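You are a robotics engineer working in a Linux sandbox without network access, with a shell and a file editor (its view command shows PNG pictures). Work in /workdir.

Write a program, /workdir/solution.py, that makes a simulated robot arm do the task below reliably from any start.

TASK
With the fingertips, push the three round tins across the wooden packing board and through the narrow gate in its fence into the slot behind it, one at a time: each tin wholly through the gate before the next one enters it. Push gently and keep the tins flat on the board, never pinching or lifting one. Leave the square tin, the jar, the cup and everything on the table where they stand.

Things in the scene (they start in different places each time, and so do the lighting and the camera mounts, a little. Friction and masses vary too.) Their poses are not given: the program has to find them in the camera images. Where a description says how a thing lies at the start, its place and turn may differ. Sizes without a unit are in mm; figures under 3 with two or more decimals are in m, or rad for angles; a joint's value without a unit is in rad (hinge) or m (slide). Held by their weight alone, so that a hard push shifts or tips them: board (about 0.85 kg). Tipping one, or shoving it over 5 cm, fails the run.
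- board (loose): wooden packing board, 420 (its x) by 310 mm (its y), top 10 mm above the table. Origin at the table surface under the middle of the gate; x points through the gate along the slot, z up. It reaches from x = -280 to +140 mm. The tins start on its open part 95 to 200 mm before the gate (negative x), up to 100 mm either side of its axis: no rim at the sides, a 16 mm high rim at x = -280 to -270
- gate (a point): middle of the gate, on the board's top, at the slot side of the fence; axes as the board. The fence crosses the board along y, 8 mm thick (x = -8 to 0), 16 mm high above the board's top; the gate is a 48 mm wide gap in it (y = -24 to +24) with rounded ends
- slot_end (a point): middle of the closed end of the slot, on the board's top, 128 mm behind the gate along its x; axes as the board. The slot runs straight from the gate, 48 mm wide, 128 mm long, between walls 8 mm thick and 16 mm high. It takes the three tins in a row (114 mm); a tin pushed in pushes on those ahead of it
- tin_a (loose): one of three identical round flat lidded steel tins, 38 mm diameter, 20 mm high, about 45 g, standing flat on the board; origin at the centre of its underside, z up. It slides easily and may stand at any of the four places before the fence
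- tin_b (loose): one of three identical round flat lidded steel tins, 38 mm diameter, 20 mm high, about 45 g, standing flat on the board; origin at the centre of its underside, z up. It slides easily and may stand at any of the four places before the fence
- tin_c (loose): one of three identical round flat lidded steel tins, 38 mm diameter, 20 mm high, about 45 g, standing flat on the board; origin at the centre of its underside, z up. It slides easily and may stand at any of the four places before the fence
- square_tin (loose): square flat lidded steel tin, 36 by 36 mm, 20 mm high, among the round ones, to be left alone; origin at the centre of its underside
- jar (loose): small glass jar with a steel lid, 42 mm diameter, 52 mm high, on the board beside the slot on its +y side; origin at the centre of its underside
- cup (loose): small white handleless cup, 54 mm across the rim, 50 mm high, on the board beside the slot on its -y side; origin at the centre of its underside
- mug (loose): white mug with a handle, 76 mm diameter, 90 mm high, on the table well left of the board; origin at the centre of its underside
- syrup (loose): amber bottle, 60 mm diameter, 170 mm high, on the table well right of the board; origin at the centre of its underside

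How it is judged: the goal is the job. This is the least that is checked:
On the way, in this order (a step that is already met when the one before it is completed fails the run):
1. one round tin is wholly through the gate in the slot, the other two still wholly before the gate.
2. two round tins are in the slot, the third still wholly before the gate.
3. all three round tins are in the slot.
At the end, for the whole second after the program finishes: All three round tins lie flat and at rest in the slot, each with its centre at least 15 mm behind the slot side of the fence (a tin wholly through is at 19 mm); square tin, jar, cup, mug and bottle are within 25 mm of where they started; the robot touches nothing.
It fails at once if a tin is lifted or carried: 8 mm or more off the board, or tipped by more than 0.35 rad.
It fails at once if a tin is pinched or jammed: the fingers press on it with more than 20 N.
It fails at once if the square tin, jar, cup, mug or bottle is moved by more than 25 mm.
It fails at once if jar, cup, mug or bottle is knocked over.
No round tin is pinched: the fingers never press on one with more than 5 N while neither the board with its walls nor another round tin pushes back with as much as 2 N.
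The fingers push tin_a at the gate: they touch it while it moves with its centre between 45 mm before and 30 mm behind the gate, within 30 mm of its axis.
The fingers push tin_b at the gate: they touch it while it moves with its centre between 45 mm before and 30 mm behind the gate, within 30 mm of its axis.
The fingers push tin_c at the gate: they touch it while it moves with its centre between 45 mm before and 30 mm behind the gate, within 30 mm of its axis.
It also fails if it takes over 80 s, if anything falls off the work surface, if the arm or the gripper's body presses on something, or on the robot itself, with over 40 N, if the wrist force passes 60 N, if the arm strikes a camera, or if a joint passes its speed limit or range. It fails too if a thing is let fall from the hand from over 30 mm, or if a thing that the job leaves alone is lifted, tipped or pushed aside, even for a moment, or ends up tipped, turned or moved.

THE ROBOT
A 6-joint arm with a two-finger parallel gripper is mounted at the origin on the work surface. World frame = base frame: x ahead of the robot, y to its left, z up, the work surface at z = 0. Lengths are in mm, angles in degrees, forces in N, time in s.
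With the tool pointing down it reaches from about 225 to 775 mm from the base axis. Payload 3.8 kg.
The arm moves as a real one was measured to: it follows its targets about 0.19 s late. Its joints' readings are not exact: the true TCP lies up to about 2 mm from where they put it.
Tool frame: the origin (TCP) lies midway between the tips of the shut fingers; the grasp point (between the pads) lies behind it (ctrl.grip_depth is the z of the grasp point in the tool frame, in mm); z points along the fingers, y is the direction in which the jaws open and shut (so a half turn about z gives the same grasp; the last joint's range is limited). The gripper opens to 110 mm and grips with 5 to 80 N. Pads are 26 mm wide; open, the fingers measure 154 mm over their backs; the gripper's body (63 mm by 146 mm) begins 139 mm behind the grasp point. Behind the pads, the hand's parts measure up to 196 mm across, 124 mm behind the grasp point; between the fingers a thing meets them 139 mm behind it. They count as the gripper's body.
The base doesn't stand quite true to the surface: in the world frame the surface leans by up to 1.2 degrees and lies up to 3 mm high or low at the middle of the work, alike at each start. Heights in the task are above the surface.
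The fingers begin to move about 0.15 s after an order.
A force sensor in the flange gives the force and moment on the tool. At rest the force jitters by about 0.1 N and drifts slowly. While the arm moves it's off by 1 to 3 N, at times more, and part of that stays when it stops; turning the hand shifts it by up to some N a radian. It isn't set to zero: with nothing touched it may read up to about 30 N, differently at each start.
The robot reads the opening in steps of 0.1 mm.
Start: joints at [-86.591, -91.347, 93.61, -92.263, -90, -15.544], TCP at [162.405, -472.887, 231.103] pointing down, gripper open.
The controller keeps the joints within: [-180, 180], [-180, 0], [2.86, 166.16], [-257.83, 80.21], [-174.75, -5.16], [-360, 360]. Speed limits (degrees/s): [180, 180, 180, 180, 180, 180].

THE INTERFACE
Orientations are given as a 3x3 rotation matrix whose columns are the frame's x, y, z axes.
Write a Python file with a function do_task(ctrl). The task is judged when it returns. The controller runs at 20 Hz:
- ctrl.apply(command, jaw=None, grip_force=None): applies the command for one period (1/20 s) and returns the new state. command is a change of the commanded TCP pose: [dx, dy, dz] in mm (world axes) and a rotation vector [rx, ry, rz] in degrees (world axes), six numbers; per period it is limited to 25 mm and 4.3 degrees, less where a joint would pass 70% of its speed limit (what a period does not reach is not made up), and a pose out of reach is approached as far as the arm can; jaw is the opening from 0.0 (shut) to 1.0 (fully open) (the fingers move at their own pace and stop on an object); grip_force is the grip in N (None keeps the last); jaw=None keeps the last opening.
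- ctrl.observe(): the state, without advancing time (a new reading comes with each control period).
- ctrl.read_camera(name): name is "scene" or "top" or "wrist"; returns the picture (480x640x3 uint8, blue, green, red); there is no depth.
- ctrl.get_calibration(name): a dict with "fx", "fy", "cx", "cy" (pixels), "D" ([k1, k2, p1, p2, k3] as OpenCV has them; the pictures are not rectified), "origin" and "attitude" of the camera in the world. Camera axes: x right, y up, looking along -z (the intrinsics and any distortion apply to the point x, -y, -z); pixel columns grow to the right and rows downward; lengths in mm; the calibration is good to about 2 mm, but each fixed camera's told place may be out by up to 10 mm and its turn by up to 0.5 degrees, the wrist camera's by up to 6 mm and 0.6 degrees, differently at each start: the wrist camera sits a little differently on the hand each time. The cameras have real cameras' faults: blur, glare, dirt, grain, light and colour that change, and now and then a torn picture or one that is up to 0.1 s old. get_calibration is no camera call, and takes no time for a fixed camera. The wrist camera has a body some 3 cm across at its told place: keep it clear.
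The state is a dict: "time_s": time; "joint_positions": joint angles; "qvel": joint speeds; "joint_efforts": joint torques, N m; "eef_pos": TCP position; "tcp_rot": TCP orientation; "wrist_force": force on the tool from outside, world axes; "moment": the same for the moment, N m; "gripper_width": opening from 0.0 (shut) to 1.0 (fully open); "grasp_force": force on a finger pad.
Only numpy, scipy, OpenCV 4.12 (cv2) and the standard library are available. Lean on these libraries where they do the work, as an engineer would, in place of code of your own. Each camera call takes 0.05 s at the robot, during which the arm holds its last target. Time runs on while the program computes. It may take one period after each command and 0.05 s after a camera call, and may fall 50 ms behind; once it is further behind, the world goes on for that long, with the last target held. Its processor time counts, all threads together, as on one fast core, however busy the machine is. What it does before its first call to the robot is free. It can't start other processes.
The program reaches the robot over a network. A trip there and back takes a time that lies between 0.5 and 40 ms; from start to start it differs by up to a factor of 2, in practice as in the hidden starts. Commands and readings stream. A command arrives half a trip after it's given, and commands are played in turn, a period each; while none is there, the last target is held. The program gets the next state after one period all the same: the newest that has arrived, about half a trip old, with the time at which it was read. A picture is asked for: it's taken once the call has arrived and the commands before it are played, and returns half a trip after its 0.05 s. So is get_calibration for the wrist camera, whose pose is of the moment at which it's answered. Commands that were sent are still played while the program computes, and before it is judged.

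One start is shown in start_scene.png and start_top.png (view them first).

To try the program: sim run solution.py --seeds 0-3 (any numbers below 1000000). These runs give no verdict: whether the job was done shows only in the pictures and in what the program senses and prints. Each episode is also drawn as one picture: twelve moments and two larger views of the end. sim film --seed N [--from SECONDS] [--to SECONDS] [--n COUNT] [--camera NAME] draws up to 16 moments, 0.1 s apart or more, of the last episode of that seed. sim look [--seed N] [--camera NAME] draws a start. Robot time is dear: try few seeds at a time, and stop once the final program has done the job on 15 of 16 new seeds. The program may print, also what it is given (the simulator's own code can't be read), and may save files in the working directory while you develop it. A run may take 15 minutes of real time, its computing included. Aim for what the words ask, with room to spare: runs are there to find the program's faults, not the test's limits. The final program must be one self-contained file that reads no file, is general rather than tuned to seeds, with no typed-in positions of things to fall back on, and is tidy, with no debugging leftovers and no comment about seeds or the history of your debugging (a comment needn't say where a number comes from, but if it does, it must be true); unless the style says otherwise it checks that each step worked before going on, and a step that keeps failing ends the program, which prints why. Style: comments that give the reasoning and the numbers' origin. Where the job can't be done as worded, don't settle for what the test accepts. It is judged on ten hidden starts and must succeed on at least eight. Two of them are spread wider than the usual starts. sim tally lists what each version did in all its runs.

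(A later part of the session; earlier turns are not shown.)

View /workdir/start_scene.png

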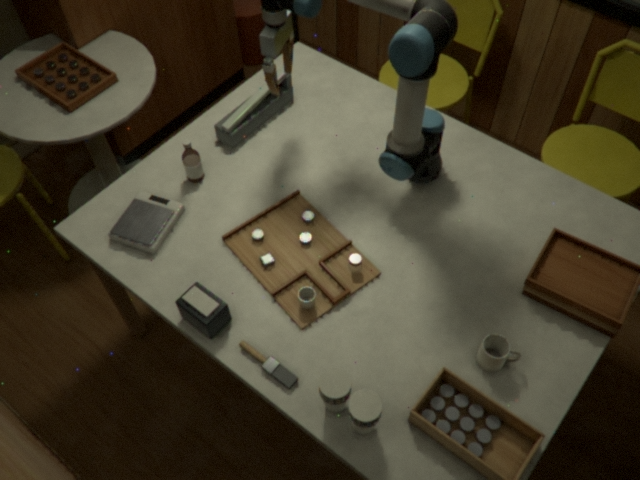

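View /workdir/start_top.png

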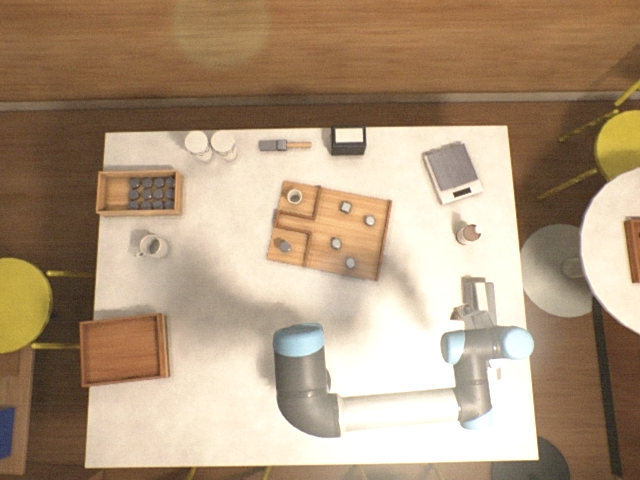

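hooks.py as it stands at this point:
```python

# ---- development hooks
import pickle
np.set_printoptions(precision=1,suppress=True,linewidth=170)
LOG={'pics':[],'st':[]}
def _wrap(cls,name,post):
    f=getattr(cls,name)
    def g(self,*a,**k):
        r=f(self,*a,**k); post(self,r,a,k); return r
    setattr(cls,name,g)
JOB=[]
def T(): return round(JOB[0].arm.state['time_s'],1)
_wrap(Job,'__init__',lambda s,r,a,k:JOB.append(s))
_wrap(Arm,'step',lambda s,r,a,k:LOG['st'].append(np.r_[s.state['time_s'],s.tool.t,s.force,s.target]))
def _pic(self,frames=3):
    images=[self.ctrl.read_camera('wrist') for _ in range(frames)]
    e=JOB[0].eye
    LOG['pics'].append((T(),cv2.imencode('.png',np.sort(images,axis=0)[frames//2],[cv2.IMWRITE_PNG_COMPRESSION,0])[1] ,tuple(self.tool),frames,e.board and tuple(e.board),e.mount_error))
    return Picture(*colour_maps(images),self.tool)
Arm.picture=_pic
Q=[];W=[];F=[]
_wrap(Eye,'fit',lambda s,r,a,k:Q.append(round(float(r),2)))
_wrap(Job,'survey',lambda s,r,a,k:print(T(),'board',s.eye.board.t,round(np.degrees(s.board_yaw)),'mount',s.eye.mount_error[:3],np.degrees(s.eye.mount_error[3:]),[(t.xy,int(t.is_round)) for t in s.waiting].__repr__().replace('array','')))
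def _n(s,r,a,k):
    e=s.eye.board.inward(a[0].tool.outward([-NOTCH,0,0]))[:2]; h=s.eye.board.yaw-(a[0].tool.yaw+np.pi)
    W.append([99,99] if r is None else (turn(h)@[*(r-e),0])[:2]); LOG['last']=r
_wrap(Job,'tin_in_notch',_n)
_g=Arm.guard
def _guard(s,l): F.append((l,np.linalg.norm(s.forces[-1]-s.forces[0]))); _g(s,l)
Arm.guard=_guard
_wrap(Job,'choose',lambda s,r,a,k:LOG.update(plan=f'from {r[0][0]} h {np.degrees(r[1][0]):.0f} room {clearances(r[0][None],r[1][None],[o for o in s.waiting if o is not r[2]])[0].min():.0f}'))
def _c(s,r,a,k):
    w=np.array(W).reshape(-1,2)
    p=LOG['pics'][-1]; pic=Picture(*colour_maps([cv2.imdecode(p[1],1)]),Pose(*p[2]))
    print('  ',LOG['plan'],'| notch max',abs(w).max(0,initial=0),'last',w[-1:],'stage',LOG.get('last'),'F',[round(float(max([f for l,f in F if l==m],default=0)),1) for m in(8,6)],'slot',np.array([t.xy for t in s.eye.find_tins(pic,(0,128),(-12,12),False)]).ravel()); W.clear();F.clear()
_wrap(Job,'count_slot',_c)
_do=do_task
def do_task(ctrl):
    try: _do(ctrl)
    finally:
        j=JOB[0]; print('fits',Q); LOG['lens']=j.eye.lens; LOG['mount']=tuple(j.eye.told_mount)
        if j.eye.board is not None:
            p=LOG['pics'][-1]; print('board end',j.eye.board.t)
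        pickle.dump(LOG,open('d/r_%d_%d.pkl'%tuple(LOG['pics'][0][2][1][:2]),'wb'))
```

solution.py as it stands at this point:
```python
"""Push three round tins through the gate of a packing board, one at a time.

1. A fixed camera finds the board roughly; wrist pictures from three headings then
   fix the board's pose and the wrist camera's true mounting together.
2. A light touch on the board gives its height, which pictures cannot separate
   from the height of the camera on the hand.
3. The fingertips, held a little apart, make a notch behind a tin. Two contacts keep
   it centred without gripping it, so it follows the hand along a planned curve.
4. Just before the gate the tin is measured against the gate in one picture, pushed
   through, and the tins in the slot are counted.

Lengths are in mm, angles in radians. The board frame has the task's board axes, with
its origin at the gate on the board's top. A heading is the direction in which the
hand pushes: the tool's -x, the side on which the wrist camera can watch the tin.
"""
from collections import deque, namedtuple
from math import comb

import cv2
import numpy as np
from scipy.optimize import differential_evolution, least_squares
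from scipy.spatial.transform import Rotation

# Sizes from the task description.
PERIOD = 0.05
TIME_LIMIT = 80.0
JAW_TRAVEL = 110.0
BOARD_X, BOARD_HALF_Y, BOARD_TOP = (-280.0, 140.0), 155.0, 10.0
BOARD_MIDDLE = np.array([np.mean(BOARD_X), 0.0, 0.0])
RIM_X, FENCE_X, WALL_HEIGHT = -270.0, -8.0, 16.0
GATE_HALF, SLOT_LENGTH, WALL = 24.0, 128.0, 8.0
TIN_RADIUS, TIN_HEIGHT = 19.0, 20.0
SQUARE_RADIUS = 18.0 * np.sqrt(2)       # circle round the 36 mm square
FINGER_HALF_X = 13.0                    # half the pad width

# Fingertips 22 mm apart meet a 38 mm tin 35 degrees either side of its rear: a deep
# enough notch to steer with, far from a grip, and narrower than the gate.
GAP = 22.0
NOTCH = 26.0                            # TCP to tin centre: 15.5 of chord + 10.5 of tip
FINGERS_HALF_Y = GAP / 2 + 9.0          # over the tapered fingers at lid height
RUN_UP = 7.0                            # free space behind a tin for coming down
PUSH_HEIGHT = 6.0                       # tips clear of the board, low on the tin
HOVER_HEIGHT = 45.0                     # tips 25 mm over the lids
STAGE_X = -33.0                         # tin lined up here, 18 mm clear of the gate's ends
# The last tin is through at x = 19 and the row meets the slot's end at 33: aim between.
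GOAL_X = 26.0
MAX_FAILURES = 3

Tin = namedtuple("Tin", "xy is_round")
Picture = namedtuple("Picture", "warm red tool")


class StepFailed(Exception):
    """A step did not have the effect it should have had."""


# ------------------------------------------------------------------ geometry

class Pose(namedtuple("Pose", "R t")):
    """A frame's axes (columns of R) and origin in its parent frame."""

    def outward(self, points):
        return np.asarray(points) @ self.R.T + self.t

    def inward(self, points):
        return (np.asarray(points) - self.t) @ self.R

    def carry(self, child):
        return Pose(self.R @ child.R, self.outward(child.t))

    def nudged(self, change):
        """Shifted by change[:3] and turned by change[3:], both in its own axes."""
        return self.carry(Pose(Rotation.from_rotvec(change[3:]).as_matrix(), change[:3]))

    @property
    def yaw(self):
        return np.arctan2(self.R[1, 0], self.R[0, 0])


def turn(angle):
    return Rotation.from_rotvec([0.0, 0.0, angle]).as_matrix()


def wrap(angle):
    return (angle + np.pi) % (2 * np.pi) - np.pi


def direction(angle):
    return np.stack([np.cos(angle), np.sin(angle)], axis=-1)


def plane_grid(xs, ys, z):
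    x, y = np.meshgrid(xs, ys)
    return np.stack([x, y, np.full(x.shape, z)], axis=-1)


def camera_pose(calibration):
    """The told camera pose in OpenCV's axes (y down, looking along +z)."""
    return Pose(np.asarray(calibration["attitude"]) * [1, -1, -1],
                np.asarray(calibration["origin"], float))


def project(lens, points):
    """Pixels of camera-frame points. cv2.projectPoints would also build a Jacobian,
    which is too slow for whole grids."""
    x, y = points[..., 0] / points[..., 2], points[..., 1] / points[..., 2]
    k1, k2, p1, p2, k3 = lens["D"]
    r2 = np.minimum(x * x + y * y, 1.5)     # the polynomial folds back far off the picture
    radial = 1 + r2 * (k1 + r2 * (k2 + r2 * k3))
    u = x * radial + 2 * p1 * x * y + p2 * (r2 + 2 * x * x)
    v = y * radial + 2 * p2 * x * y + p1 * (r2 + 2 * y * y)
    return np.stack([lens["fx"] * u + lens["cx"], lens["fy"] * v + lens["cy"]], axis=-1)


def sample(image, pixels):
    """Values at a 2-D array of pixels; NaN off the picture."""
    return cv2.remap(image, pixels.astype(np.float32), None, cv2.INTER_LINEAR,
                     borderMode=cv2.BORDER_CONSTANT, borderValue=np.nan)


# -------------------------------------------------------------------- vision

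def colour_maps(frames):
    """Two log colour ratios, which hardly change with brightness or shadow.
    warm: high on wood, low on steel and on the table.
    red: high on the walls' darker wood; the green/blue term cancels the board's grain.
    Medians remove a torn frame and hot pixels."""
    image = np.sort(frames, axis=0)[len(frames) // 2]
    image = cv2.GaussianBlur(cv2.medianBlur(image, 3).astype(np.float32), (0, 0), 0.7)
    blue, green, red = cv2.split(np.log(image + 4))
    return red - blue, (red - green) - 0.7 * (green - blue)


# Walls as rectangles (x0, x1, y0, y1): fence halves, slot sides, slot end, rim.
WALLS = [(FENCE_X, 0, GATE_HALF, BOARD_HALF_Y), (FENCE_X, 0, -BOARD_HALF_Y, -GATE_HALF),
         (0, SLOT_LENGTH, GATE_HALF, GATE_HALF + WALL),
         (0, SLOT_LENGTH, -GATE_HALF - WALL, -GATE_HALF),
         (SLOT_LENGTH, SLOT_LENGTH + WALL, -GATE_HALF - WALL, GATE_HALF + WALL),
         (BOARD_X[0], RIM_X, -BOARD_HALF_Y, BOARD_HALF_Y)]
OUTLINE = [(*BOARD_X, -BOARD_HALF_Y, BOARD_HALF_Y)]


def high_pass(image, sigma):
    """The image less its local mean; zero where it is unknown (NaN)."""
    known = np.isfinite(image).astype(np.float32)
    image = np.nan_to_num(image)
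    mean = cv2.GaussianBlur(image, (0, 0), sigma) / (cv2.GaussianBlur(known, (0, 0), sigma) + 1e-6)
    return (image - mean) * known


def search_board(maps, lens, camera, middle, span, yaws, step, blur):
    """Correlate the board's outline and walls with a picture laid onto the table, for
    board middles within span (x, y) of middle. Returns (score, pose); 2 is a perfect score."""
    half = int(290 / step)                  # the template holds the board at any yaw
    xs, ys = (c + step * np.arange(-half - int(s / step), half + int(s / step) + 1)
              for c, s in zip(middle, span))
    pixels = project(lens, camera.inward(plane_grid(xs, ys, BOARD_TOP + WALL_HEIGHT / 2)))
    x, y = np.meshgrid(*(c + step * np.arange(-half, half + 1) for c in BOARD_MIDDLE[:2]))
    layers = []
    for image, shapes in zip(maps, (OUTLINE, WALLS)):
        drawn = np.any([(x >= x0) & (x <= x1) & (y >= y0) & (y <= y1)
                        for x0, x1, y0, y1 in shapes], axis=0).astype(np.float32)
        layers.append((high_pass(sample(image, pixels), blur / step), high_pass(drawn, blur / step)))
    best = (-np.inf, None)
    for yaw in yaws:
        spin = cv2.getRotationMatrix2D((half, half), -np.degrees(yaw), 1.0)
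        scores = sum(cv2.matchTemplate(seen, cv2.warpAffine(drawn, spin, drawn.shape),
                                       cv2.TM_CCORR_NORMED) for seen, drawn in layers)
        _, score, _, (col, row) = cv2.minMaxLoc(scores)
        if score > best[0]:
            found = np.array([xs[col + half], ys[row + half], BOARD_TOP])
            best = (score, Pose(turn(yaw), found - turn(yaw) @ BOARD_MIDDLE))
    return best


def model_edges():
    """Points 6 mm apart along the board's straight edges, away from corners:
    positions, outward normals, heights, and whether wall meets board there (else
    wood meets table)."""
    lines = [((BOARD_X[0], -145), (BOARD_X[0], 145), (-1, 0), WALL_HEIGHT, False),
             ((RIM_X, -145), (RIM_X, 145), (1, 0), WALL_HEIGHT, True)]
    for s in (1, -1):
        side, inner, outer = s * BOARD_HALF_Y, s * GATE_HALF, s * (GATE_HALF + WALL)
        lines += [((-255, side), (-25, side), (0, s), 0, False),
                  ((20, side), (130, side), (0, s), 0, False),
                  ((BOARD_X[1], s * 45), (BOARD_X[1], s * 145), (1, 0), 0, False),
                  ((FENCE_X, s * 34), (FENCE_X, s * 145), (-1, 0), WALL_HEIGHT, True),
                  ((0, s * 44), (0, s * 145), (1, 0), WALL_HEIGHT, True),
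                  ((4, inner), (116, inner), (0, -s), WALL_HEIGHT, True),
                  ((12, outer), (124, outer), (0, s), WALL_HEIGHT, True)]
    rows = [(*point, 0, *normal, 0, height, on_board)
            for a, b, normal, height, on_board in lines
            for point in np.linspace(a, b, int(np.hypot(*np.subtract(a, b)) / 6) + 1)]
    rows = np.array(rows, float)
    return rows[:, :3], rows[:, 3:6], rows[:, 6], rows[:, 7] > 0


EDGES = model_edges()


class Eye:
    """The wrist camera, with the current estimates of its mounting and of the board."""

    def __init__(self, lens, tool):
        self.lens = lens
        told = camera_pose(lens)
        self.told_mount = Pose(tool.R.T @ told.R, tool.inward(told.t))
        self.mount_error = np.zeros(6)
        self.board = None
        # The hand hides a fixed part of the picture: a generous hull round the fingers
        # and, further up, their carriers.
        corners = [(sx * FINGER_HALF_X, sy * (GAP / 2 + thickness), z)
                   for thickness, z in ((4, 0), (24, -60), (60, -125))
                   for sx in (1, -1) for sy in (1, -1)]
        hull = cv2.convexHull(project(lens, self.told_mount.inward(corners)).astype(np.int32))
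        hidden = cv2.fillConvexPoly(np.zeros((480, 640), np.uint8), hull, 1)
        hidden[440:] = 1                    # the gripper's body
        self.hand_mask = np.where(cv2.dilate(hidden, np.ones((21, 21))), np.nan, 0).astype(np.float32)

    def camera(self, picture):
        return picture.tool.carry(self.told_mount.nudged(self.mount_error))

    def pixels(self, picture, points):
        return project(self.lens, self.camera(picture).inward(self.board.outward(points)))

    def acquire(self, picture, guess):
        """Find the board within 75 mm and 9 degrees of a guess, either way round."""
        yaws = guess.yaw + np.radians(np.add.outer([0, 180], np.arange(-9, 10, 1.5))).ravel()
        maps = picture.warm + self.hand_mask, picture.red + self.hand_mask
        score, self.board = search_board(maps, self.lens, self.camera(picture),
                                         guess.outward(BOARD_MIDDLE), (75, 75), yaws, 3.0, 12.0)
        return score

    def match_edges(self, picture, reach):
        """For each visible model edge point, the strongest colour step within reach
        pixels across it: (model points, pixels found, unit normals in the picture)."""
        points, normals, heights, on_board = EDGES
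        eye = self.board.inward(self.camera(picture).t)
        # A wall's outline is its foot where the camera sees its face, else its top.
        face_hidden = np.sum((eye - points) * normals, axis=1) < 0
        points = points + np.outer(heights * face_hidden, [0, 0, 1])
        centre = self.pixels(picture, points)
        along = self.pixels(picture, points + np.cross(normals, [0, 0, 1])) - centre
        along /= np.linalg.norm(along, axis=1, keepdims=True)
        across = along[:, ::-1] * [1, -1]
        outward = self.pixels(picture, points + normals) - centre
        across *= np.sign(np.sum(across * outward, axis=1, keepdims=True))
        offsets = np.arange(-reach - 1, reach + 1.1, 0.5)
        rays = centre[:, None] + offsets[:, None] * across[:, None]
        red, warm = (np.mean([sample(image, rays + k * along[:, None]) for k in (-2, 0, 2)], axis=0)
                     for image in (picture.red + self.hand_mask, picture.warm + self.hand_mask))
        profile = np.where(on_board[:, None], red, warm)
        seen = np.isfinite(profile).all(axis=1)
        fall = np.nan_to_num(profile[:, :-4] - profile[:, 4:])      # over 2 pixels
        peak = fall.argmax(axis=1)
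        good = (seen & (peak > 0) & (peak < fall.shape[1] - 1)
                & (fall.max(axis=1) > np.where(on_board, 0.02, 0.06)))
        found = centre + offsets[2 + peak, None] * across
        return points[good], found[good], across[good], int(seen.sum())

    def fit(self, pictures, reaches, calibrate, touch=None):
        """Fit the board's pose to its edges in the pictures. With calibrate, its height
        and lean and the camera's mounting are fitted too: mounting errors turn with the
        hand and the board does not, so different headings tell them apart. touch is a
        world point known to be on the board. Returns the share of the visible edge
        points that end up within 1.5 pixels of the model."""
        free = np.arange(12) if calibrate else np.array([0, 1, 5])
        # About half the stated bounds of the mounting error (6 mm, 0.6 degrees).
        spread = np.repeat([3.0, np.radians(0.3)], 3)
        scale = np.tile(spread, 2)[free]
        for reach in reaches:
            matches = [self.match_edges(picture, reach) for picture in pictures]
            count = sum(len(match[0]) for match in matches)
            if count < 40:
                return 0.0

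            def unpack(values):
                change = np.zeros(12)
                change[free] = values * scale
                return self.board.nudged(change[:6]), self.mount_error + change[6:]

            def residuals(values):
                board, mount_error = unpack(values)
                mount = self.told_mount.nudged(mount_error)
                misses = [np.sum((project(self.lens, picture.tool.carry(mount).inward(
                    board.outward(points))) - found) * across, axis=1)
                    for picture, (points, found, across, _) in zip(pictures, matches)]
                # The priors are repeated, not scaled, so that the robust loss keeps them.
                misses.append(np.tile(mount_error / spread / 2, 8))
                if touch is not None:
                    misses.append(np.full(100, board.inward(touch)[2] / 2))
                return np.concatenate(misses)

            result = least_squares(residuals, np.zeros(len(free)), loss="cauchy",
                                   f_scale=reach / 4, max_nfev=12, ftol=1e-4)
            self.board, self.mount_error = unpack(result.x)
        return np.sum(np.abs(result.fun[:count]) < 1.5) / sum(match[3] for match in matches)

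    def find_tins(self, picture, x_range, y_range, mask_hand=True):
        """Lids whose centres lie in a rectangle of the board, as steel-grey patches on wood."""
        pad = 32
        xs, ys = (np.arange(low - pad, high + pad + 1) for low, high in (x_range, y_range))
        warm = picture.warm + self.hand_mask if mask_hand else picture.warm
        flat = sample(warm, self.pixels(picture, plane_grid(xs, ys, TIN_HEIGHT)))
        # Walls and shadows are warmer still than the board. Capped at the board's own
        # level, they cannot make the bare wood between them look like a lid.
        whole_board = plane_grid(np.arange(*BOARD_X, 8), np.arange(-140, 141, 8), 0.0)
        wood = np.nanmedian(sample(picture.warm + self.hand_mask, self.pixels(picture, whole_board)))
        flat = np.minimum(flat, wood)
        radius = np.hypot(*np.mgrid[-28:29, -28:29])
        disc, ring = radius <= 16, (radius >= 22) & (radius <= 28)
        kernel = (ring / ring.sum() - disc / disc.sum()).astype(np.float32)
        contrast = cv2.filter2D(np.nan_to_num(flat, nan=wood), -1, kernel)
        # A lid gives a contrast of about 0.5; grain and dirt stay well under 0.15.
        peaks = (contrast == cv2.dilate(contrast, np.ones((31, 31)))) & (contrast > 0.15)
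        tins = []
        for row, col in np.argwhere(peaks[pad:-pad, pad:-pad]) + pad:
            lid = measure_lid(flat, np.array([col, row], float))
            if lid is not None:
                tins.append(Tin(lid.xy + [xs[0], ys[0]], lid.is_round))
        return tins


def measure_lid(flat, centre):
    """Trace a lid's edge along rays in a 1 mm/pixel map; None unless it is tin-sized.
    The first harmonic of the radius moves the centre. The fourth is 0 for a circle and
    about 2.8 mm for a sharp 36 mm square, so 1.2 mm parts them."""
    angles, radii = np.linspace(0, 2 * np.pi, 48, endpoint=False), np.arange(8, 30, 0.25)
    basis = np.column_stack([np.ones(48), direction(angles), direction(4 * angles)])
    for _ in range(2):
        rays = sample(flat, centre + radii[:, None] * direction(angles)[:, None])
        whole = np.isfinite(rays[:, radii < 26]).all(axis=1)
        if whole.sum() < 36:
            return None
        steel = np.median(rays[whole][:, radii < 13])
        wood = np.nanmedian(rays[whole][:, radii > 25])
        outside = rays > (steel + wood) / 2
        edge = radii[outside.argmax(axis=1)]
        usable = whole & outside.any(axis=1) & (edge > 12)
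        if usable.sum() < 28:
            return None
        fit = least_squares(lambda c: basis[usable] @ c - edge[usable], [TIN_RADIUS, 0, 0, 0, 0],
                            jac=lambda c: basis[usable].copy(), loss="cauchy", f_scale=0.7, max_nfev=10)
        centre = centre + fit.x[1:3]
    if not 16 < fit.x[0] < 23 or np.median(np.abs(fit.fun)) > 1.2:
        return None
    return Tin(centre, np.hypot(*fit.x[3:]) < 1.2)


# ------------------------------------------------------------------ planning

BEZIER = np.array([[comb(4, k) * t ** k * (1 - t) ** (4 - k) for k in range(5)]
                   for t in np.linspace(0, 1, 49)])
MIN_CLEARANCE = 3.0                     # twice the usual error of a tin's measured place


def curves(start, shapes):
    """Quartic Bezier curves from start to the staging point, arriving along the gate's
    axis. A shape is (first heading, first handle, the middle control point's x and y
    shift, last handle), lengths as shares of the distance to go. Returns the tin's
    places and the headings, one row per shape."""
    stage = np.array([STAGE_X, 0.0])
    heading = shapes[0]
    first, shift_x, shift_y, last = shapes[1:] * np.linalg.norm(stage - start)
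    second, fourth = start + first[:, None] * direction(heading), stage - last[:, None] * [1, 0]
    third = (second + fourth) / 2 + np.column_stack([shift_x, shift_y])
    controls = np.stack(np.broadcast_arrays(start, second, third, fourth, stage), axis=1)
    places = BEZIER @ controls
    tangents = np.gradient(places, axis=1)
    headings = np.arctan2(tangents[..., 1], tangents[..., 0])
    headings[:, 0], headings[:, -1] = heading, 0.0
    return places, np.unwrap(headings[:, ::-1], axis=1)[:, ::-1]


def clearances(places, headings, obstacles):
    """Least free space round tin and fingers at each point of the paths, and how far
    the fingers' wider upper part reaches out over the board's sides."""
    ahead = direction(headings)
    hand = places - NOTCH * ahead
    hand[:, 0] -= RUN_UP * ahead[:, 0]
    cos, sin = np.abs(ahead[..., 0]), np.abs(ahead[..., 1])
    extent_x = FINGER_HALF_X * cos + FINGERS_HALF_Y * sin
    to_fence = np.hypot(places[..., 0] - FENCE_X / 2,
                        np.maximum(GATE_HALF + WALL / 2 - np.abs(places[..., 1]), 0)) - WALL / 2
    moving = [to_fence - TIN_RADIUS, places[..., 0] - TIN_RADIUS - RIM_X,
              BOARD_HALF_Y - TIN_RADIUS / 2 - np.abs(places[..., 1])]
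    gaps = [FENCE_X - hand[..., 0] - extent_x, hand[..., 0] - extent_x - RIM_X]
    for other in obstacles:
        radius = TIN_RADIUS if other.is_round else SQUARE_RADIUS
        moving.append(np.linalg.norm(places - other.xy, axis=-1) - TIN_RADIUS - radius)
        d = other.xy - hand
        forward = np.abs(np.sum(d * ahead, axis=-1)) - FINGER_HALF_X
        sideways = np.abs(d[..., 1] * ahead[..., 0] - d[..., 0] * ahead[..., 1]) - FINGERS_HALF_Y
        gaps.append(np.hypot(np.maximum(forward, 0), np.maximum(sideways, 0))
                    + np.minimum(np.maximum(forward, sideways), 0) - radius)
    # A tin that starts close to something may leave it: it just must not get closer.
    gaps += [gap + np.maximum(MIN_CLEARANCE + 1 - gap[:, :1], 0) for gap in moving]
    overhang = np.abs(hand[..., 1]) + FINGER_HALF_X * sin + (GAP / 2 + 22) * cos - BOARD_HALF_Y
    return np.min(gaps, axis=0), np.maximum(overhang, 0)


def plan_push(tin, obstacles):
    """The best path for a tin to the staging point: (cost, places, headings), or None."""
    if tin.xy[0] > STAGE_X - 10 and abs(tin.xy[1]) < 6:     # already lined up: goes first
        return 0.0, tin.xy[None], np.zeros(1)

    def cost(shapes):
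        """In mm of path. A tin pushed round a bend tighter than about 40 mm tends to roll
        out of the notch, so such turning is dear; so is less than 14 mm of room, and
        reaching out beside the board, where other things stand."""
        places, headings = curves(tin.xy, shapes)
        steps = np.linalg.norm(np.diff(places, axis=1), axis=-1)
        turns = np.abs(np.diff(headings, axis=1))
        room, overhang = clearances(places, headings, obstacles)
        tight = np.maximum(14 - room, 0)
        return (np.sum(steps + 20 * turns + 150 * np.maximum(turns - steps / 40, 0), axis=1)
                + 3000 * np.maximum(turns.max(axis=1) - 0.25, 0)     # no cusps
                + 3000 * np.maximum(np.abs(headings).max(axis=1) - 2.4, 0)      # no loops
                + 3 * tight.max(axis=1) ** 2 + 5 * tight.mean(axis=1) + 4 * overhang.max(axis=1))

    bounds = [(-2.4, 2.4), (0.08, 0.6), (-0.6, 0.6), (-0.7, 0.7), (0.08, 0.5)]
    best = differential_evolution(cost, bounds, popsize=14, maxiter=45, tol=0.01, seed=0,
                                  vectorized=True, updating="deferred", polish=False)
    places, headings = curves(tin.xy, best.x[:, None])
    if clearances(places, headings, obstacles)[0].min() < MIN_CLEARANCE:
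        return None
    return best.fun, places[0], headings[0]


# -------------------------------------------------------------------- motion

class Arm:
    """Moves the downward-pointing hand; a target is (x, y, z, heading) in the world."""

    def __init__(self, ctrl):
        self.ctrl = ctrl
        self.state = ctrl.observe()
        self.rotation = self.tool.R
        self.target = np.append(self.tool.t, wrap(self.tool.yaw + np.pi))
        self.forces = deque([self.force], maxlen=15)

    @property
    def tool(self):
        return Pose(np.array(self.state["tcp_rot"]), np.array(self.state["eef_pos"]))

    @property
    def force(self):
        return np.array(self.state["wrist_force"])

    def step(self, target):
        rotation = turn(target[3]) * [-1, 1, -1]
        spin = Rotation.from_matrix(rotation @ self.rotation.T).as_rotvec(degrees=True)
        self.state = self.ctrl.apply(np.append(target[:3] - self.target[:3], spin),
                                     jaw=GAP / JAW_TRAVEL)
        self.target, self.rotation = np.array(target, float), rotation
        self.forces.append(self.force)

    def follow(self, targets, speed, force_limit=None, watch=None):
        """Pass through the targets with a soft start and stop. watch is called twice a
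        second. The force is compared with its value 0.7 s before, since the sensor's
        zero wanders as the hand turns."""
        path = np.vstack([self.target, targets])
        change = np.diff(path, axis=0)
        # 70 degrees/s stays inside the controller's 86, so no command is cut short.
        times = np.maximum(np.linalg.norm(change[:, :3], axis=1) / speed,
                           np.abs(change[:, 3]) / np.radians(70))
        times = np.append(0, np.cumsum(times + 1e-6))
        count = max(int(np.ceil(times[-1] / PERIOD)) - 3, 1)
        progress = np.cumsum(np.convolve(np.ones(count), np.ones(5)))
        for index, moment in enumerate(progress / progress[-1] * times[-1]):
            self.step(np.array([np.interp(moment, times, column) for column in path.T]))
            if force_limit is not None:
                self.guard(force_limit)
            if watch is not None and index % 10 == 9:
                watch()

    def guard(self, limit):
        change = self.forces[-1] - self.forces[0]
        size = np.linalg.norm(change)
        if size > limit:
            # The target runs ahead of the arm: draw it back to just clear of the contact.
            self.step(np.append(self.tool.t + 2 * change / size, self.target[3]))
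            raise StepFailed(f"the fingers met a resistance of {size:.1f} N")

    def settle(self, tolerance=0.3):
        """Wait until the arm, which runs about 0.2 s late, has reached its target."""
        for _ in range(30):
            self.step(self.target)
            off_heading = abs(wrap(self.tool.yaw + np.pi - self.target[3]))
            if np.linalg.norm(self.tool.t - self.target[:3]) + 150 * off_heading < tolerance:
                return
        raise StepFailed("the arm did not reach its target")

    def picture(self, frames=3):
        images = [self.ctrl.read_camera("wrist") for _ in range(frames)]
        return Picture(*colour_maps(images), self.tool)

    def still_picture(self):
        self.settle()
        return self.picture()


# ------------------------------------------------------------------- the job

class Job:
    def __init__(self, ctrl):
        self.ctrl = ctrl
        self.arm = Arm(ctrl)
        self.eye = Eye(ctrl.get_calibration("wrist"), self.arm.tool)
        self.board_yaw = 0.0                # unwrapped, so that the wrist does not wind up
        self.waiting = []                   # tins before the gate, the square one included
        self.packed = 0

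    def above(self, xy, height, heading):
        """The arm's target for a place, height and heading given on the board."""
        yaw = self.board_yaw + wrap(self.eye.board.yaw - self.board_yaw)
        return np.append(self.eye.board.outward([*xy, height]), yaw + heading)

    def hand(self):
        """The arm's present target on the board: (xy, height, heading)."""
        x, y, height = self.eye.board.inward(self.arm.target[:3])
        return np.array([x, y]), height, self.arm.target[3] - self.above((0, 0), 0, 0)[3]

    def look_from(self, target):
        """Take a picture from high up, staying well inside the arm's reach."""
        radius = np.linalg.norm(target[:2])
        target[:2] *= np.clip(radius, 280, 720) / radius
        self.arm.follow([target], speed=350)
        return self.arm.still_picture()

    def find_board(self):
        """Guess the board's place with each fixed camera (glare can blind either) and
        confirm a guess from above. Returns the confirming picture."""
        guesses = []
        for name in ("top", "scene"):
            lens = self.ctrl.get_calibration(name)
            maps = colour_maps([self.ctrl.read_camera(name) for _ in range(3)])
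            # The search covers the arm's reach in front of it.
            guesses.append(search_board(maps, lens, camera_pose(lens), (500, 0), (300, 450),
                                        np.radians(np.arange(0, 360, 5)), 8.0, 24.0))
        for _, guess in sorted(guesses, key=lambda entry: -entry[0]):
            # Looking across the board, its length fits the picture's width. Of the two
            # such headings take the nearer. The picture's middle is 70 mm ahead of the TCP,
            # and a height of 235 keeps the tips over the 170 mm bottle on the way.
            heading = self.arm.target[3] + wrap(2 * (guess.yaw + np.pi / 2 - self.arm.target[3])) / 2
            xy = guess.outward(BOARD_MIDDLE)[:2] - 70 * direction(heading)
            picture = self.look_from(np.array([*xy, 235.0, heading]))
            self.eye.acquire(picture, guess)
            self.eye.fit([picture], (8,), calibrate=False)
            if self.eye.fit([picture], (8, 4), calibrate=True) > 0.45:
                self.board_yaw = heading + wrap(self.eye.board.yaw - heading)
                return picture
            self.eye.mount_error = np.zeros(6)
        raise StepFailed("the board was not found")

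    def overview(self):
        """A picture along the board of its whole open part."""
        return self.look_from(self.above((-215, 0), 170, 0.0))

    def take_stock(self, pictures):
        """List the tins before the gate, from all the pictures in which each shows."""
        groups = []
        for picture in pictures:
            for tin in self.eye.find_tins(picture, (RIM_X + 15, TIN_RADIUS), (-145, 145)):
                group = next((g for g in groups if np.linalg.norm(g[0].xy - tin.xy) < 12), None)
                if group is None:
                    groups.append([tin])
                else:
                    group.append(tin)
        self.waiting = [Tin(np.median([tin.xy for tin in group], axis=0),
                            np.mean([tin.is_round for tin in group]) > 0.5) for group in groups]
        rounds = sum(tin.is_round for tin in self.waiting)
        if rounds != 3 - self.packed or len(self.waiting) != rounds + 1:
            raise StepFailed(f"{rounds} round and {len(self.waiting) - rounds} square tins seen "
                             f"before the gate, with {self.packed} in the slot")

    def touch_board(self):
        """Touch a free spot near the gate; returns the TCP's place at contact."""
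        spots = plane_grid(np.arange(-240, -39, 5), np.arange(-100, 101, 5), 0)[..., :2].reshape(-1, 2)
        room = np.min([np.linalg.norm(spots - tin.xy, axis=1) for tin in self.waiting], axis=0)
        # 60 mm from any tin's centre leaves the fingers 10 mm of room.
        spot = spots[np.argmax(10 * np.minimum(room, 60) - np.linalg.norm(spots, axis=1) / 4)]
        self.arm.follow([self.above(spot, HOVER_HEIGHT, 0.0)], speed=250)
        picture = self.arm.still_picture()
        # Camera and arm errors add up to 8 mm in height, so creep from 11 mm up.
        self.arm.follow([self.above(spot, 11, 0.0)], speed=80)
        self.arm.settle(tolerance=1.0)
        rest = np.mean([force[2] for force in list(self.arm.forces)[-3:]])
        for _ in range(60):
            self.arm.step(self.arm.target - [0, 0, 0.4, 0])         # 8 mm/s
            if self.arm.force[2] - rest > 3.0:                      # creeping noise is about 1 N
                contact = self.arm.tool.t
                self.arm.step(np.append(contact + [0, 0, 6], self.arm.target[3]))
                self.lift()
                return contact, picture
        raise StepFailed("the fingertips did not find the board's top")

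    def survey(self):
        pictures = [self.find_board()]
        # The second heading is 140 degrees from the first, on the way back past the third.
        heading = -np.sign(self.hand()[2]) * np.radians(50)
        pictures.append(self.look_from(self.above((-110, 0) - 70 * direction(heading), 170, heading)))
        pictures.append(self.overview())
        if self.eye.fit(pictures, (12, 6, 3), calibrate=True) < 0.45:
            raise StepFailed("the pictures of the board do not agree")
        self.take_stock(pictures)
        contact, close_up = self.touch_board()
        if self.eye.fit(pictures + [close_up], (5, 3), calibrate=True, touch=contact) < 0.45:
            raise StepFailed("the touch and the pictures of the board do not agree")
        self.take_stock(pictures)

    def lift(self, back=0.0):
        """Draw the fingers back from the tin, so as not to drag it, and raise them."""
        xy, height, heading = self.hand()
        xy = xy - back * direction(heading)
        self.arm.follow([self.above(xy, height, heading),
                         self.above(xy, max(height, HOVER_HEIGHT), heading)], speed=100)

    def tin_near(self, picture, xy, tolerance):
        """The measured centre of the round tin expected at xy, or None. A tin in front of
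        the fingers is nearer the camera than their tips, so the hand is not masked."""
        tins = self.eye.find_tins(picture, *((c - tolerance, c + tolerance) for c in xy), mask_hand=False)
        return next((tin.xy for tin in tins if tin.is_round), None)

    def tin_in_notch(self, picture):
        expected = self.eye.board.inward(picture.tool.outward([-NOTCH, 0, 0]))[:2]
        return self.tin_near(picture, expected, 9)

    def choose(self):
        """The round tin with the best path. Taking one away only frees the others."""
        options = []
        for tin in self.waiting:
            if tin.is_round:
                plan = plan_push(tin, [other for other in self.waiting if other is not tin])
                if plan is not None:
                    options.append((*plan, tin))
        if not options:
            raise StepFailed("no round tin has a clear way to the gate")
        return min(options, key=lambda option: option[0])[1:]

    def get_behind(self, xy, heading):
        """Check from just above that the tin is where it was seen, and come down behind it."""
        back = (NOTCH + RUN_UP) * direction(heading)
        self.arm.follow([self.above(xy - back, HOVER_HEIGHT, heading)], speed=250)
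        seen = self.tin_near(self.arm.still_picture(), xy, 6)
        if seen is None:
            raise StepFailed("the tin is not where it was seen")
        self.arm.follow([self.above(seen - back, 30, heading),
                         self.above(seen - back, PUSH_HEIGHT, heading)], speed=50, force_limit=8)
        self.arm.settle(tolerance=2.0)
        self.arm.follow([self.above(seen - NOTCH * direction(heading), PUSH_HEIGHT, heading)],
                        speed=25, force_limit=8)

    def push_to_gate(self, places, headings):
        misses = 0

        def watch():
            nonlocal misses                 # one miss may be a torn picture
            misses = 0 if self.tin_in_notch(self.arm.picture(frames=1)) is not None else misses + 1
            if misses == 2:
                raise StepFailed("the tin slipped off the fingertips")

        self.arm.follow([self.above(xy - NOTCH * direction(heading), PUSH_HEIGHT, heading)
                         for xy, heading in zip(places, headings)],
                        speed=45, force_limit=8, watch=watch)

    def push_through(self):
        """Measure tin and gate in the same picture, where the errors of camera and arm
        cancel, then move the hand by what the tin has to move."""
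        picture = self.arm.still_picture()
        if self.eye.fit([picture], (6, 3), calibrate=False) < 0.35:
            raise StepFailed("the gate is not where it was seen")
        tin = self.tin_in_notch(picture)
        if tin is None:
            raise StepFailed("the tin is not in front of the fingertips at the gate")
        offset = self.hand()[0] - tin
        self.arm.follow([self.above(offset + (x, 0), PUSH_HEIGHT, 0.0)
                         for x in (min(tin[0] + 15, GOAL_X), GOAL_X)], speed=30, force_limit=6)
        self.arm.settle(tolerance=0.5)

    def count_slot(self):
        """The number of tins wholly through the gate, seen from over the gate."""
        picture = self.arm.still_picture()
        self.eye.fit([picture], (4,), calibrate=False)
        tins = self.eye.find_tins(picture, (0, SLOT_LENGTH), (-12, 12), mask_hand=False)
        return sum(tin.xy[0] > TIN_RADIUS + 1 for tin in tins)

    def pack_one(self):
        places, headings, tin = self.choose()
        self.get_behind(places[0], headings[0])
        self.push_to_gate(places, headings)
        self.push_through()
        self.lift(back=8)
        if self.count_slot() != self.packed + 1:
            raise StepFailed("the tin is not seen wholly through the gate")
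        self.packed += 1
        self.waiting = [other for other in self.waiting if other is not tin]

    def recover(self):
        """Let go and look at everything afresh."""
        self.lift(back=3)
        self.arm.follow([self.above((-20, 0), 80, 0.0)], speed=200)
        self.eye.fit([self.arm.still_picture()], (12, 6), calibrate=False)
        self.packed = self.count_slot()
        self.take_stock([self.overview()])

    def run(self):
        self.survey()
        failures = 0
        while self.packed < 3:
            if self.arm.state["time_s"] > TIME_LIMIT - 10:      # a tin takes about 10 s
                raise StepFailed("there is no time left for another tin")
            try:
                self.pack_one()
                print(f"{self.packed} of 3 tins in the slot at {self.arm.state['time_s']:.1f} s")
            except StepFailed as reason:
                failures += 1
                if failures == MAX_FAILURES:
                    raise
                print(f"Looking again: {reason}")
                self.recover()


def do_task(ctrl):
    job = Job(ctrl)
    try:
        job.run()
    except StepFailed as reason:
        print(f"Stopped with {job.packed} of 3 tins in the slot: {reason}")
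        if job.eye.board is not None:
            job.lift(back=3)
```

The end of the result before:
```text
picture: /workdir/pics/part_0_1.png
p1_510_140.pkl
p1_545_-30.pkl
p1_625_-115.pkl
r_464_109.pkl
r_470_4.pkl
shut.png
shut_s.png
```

```bash
cd /workdir; cat > t5.py <<'E'
import pickle,numpy as np,cv2,sys
out=[]
for f in sys.argv[1:]:
    S=np.array(pickle.load(open(f,'rb'))['st']); im=np.full((420,1900,3),255,np.uint8)
    X=S[:,0]*42
    for k in range(-10,11,2): cv2.line(im,(0,210-k*20),(1900,210-k*20),(220,220,220))
    for t in range(0,45,5): cv2.putText(im,str(t),(t*42,410),0,.5,(0,0,0))
    for j,c in enumerate([(0,0,255),(0,160,0),(255,0,0)]): cv2.polylines(im,[np.c_[X,210-20*(S[:,4+j]-np.median(S[:,4+j]))].astype(np.int32)],False,c)
    cv2.polylines(im,[np.c_[X,420-S[:,3]*1.5].astype(np.int32)],False,(0,0,0)); out.append(im)
cv2.imwrite('m.png',np.vstack(out))
E
python3 t5.py d/r_*
```

View /workdir/m.png

View /workdir/pics/part_0_1.png

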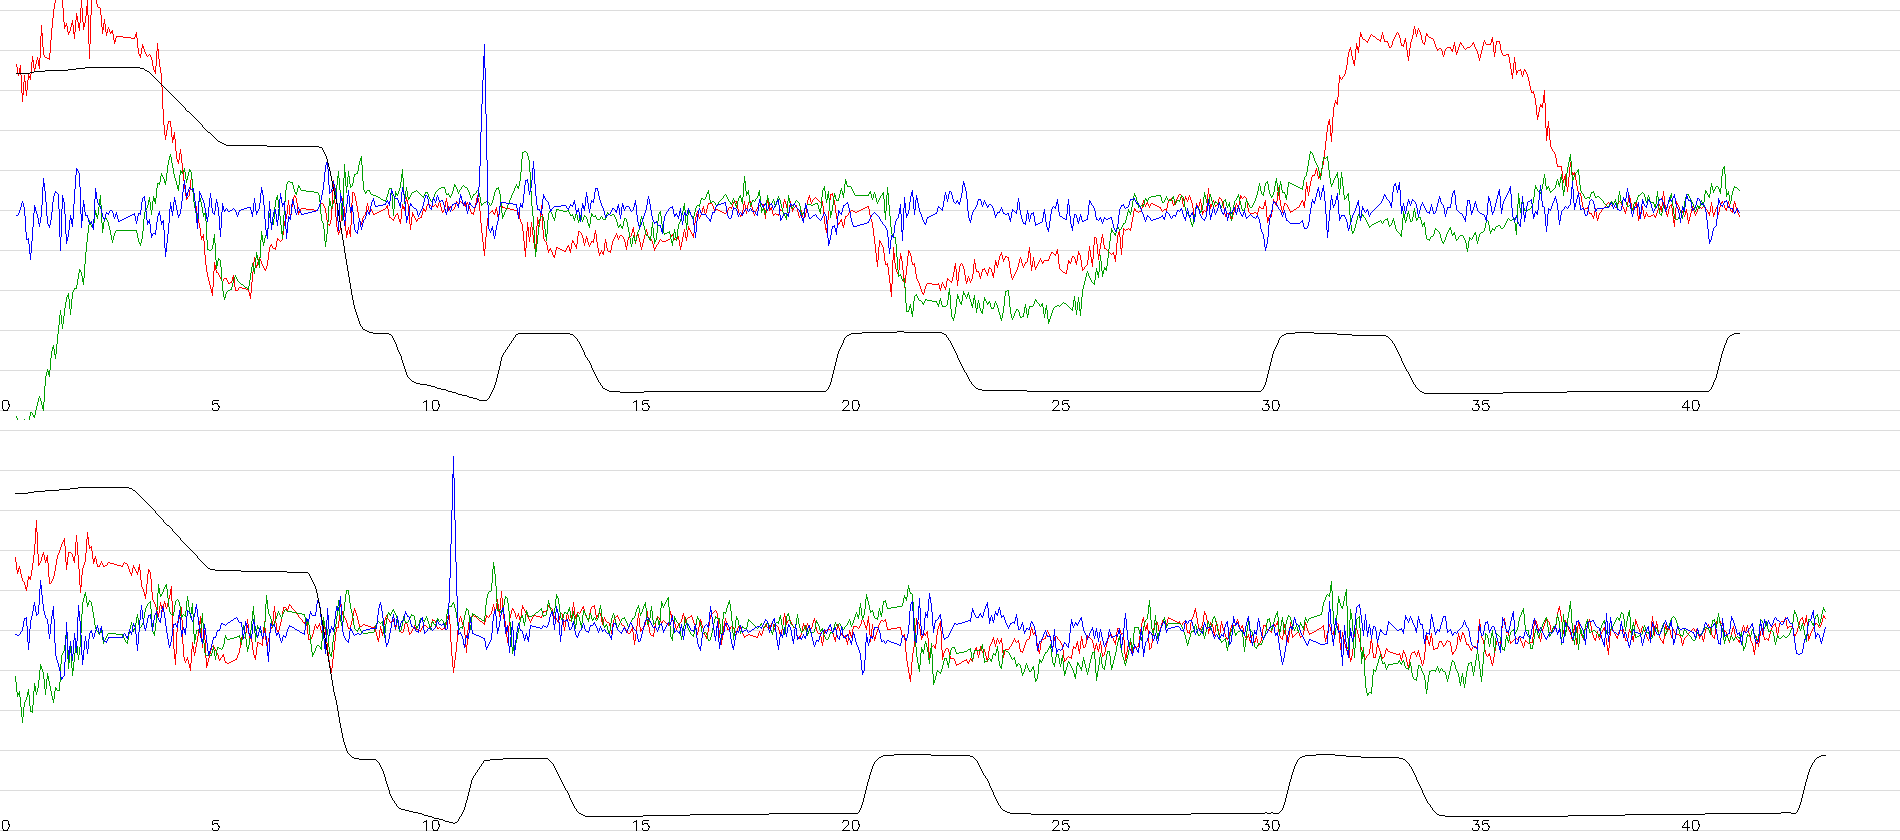

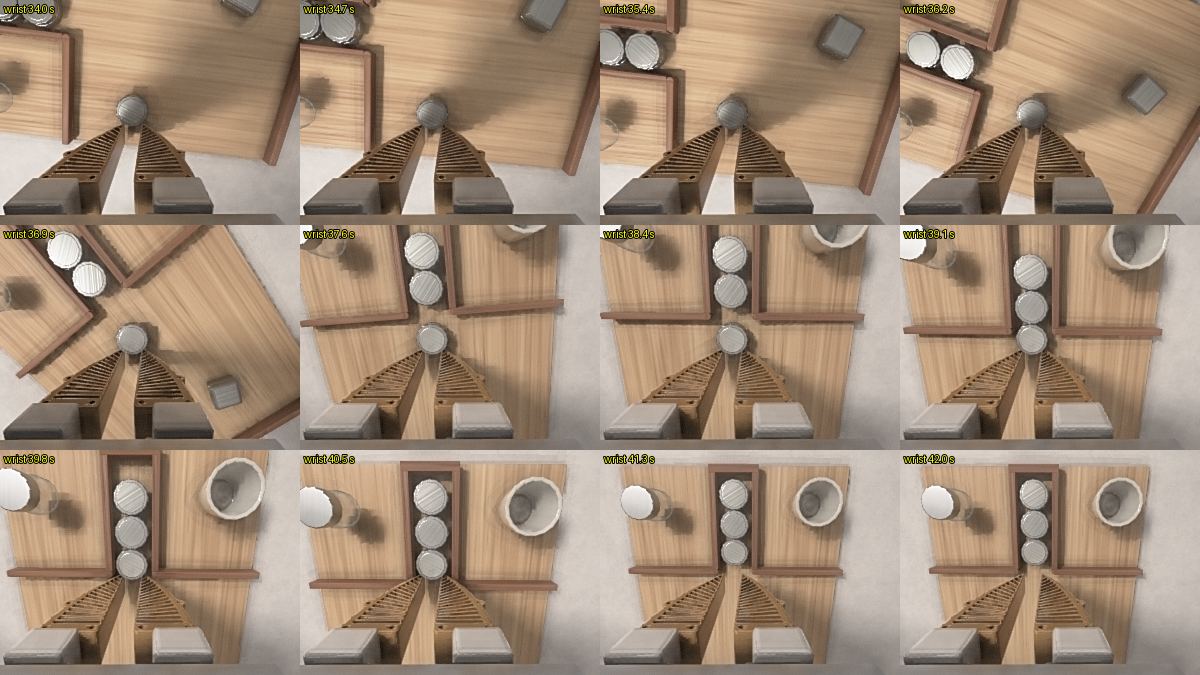

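```bash
cd /workdir; python3 - <<'E'
s=open('solution.py').read()
def R(a,b):
    global s
    assert s.count(a)==1,a
    s=s.replace(a,b)
R("NOTCH = 26.0                            # TCP to tin centre: 15.5 of chord + 10.5 of tip","NOTCH = 28.5                            # TCP to a seated tin's centre, as the camera measures it")
R('''        return np.array(self.state["wrist_force"])
''','''        """In the tool's axes, since the sensor's unknown zero turns with the hand."""
        return self.tool.R.T @ self.state["wrist_force"]
''')
R('''The force is compared with its value 0.7 s before, since the sensor's
        zero wanders as the hand turns."""''','''The force is compared with its value 0.7 s before, since the sensor's
        zero drifts; a limit must exceed the 3 N or so by which it errs in motion."""''')
R("self.tool.t + 2 * change / size","self.tool.outward(2 * change / size)")
R('''        # Camera and arm errors add up to 8 mm in height, so creep from 11 mm up.
        self.arm.follow([self.above(spot, 11, 0.0)], speed=80)
        self.arm.settle(tolerance=1.0)
        rest = np.mean([force[2] for force in list(self.arm.forces)[-3:]])
        for _ in range(60):
            self.arm.step(self.arm.target - [0, 0, 0.4, 0])         # 8 mm/s
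            if self.arm.force[2] - rest > 3.0:                      # creeping noise is about 1 N
                contact = self.arm.tool.t
                self.arm.step(np.append(contact + [0, 0, 6], self.arm.target[3]))
                self.lift()
                return contact, picture
        raise StepFailed("the fingertips did not find the board's top")
''','''        # Camera and arm errors add up to 8 mm in height, so creep from 11 mm up.
        self.arm.follow([self.above(spot, 11, 0.0)], speed=80)
        contact = self.arm.creep_down()
        for _ in range(3):                  # a blip of the sensor does not repeat at one height
            previous, contact = contact, self.arm.creep_down()
            if abs(contact[2] - previous[2]) < 0.8:
                self.lift()
                return contact, picture
        raise StepFailed("the touches on the board do not agree")
''')
R('''    def picture(self, frames=3):
''','''    def creep_down(self):
        """Go down at 8 mm/s until the tips touch, back off 3 mm, and return the TCP's
        place at contact. The force is noisy by about 1 N at this speed."""
        self.settle(tolerance=0.5)
        rest = np.mean([force[2] for force in list(self.forces)[-2:]])
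        for _ in range(55):
            self.step(self.target - [0, 0, 0.4, 0])
            if rest - self.force[2] > 3.0:
                contact = self.tool.t
                self.step(np.append(self.target[:2], [contact[2] + 3, self.target[3]]))
                return contact
        raise StepFailed("the fingertips did not find the board's top")

    def picture(self, frames=3):
''')
a=s.index("    def overview(self):"); b=s.index("    def touch_board")
s=s[:a]+'''    def overview(self, heading=0.0):
        """A picture of the board's open part, whose middle is then 80 mm ahead of the TCP."""
        return self.look_from(self.above((-135, 0) - 80 * direction(heading), 170, heading))

    def tins_before_gate(self, pictures):
        """Merge the sightings in all pictures. Of too many, the most often seen are kept."""
        groups = []
        for picture in pictures:
            for tin in self.eye.find_tins(picture, (RIM_X + 15, TIN_RADIUS), (-145, 145)):
                group = next((g for g in groups if np.linalg.norm(g[0].xy - tin.xy) < 12), None)
                if group is None:
                    groups.append([tin])
                else:
                    group.append(tin)
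        if len(groups) > 4 - self.packed:
            groups = [group for group in groups if len(group) > 1]
        return [Tin(np.median([tin.xy for tin in group], axis=0),
                    np.mean([tin.is_round for tin in group]) > 0.5) for group in groups]

    def take_stock(self, pictures):
        """Account for all four tins, adding pictures from other headings if glare or the
        fingers hide one."""
        spare_headings = [0.7, -0.7]
        while True:
            self.waiting = self.tins_before_gate(pictures)
            rounds = sum(tin.is_round for tin in self.waiting)
            squares = len(self.waiting) - rounds
            if (rounds, squares) == (3 - self.packed, 1):
                return
            if not spare_headings:
                raise StepFailed(f"{rounds} round and {squares} square tins are seen before the gate")
            pictures.append(self.overview(spare_headings.pop()))

    def square_place(self):
        return next(tin.xy for tin in self.waiting if not tin.is_round)

'''+s[b:]
R("Of too many, the most often seen are kept.","Of too many, those seen just once are dropped.")
R('''        heading = -np.sign(self.hand()[2]) * np.radians(50)
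        pictures.append(self.look_from(self.above((-110, 0) - 70 * direction(heading), 170, heading)))
''','''        pictures.append(self.overview(-np.sign(self.hand()[2]) * np.radians(50)))
''')
R('''        self.survey()
        failures = 0
''','''        self.survey()
        square_start = self.square_place()
        failures = 0
''')
R('''                self.recover()

''','''                self.recover()
        # The hand ends high and clear, looking at what it had to leave alone.
        self.take_stock([self.overview()])
        print(f"Done; the square tin is seen {np.linalg.norm(self.square_place() - square_start):.1f} mm "
              "from where it was first seen")

''')
R('''    def count_slot(self):
        """The number of tins wholly through the gate, seen from over the gate."""''','''    def tins_in_slot(self):
        """How far behind the fence the tins wholly through the gate are, seen from over it."""''')
R("        return sum(tin.xy[0] > TIN_RADIUS + 1 for tin in tins)","        return sorted(round(tin.xy[0]) for tin in tins if tin.xy[0] > TIN_RADIUS + 1)")
R('''        if self.count_slot() != self.packed + 1:''','''        depths = self.tins_in_slot()
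        if len(depths) != self.packed + 1:''')
R('''        self.waiting = [other for other in self.waiting if other is not tin]
''','''        self.waiting = [other for other in self.waiting if other is not tin]
        print(f"{self.arm.state['time_s']:.1f} s: tins in the slot at {depths} mm behind the fence")
''')
R('''                print(f"{self.packed} of 3 tins in the slot at {self.arm.state['time_s']:.1f} s")
''','')
R("self.packed = self.count_slot()","self.packed = len(self.tins_in_slot())")
open('solution.py','w').write(s)
E
sed -i "s/'count_slot'/'tins_in_slot'/" hooks.py; cat solution.py hooks.py > dev.py; rm d/r_*; sim run dev.py --seeds 11,17,29,39,33,14
```

```text
seed 11: ran (26.89 s, 0.52 s of it while the program computed)
  peaks (forces smoothed over 0.04 s; joint_speed as a share of its limit): {'wrist_N': 7.85, 'joint_speed': 0.55}
  printed:
    11.7 board [506.1 -85.3  10.2] 76 mount [-0.4 -3.7 -4.2] [ 0.1 -0.7 -0.5] [(([-106.,  -60.]), 1), (([-182.4,  -38.3]), 0), (([-85.2,  34.8]), 1), (([-168.2,   55.2]), 1)]
       from [-85.2  34.8] h -46 room 16 | notch max [0.3 1.2] last [[ 0.3 -0.8]] stage [-32.8  -0.7] F [7.0, 2.6] slot [25.7  0.4]
    20.3 s: tins in the slot at [26] mm behind the fence
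    Looking again: the arm did not reach its target
    Stopped with 1 of 3 tins in the slot: the arm did not reach its target
    fits [0.57, 0.7, 0.76, 0.76, 0.86, 0.85]
    board end [506.  -85.3  10.2]
seed 17: ran (32.15 s, 0.57 s of it while the program computed)
  peaks (forces smoothed over 0.04 s; joint_speed as a share of its limit): {'wrist_N': 8.48, 'joint_speed': 0.49}
  printed:
    12.7 board [490.5 -67.9  10.2] 86 mount [0.3 1.5 3.2] [-0.1 -0.2 -0.8] [(([-58.8, -59.1]), 1), (([-184. ,  -36.6]), 0), (([-130. ,   25.6]), 1), (([-203.7,   42.1]), 1)]
       from [-130.    25.6] h -56 room 14 | notch max [1.1 0.2] last [[1.1 0. ]] stage [-32.4   0.2] F [7.7, 1.7] slot [25.4 -0. ]
    22.3 s: tins in the slot at [25] mm behind the fence
    Looking again: the fingers met a resistance of 8.5 N
    Stopped with 1 of 3 tins in the slot: the arm did not reach its target
    fits [0.66, 0.77, 0.73, 0.77, 0.84, 0.82]
    board end [490.5 -67.7  10.2]
seed 29: ran (37.23 s, 0.57 s of it while the program computed)
  peaks (forces smoothed over 0.04 s; joint_speed as a share of its limit): {'wrist_N': 7.32, 'joint_speed': 0.47}
  printed:
    13.0 board [630.5  42.   13.6] 83 mount [-1.2 -3.4  1.2] [-0.  0.  0.] [(([-113.3,  -93.2]), 0), (([-65.2, -23.7]), 1), (([-183.2,   43.6]), 1), (([-73.6,  73.8]), 1)]
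    Looking again: the fingers met a resistance of 9.6 N
       from [-65.2 -23.7] h 56 room 11 | notch max [0.4 0.5] last [[ 0.4 -0.4]] stage [-44.4  -3.8] F [9.6, 0.0] slot []
       from [-36.2  -0.7] h 0 room 19 | notch max [1.4 0.2] last [[ 1.4 -0.2]] stage [-34.8  -0.8] F [2.3, 1.8] slot [24.4 -0.2]
    27.4 s: tins in the slot at [24] mm behind the fence
    Looking again: the fingers met a resistance of 8.2 N
    Stopped with 1 of 3 tins in the slot: the arm did not reach its target
    fits [0.51, 0.76, 0.75, 0.74, 0.78, 0.84, 0.72, 0.78]
    board end [630.6  42.   13.6]
seed 39: ran (25.42 s, 0.47 s of it while the program computed)
  peaks (forces smoothed over 0.04 s; joint_speed as a share of its limit): {'wrist_N': 8.05, 'joint_speed': 0.44}
  printed:
    12.6 board [612.1 -10.4  12.2] 84 mount [-3.2  1.8 -0.6] [ 0.1 -0.  -0.2] [(([-63.3, -62.9]), 1), (([-184.2,  -31.8]), 0), (([-219.1,   27.5]), 1), (([-98.5,  79.7]), 1)]
    Looking again: the fingers met a resistance of 8.7 N
       from [-98.5  79.7] h -65 room 17 | notch max [1.  0.7] last [[ 1.  -0.7]] stage [-61.   10.1] F [8.7, 0.0] slot []
    Stopped with 0 of 3 tins in the slot: the arm did not reach its target
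    fits [0.74, 0.83, 0.83, 0.83, 0.88, 0.9]
    board end [611.7 -10.5  12.2]
seed 33: ran (46.44 s, 0.64 s of it while the program computed)
  peaks (forces smoothed over 0.04 s; joint_speed as a share of its limit): {'wrist_N': 6.56, 'joint_speed': 0.43}
  printed:
    12.7 board [670.3  52.7  13.8] 82 mount [-0.5  5.   0. ] [-0.2  0.1 -0.8] [(([-111.5,  -87.5]), 0), (([-185.1,  -26.8]), 1), (([-104.3,   27.2]), 1), (([-174.5,   47.2]), 1)]
       from [-104.3   27.2] h -62 room 14 | notch max [0.8 0.8] last [[ 0.6 -0.8]] stage [-32.6  -0.6] F [3.2, 1.7] slot [25.9  0.1]
    22.0 s: tins in the slot at [26] mm behind the fence
       from [-174.5   47.2] h -22 room 17 | notch max [0.7 0.7] last [[ 0.7 -0.7]] stage [-32.8  -0.4] F [2.5, 1.5] slot [25.6  0.  63.2 -0.2]
    32.8 s: tins in the slot at [26, 63] mm behind the fence
       from [-185.1  -26.8] h 11 room 17 | notch max [0.7 0.8] last [[ 0.6 -0.7]] stage [-32.9  -0.2] F [2.3, 1.7] slot [ 25.6  -0.   63.   -0.1 100.6  -0.1]
    43.6 s: tins in the slot at [26, 63, 101] mm behind the fence
    Done; the square tin is seen 0.5 mm from where it was first seen
    fits [0.75, 0.78, 0.77, 0.79, 0.86, 0.87, 0.85, 0.87, 0.86, 0.86]
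    board end [670.2  52.4  13.8]
seed 14: ran (47.9 s, 0.53 s of it while the program computed)
  peaks (forces smoothed over 0.04 s; joint_speed as a share of its limit): {'wrist_N': 8.42, 'joint_speed': 0.43}
  printed:
    12.6 board [607.4 -46.7  11.8] 100 mount [-3.8 -3.1 -0.5] [-0.1  0.3 -0.4] [(([-107.1,  -87.9]), 0), (([-169.9,  -19.4]), 1), (([-163.6,   49.7]), 1), (([-95.8, 117.9]), 1)]
       from [-169.9  -19.4] h 9 room 17 | notch max [0.6 0.2] last [[ 0.6 -0.1]] stage [-32.5   0. ] F [2.4, 1.5] slot [25.4 -0.4]
    22.8 s: tins in the slot at [25] mm behind the fence
       from [-163.6   49.7] h -25 room 17 | notch max [0.7 0.3] last [[ 0.2 -0.2]] stage [-33.   -0.1] F [2.8, 1.8] slot [25.7 -0.2 63.  -0.2]
    33.5 s: tins in the slot at [26, 63] mm behind the fence
       from [-95.8 117.9] h -90 room 17 | notch max [1.  0.3] last [[ 0.4 -0.2]] stage [-32.6  -0.2] F [5.7, 3.0] slot [ 25.8  -0.2  63.1   0.  100.4  -0.5]
    45.0 s: tins in the slot at [26, 63, 100] mm behind the fence
    Done; the square tin is seen 0.1 mm from where it was first seen
    fits [0.73, 0.77, 0.83, 0.81, 0.71, 0.75, 0.72, 0.76, 0.75, 0.75]
    board end [607.4 -46.8  11.8]
seed 11 drawn, picture: /workdir/pics/film_12_11.png
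seed 14 drawn, picture: /workdir/pics/film_12_14.png
seed 17 drawn, picture: /workdir/pics/film_12_17.png
seed 29 drawn, picture: /workdir/pics/film_12_29.png
seed 33 drawn, picture: /workdir/pics/film_12_33.png
seed 39 drawn, picture: /workdir/pics/film_12_39.png
6 run
```

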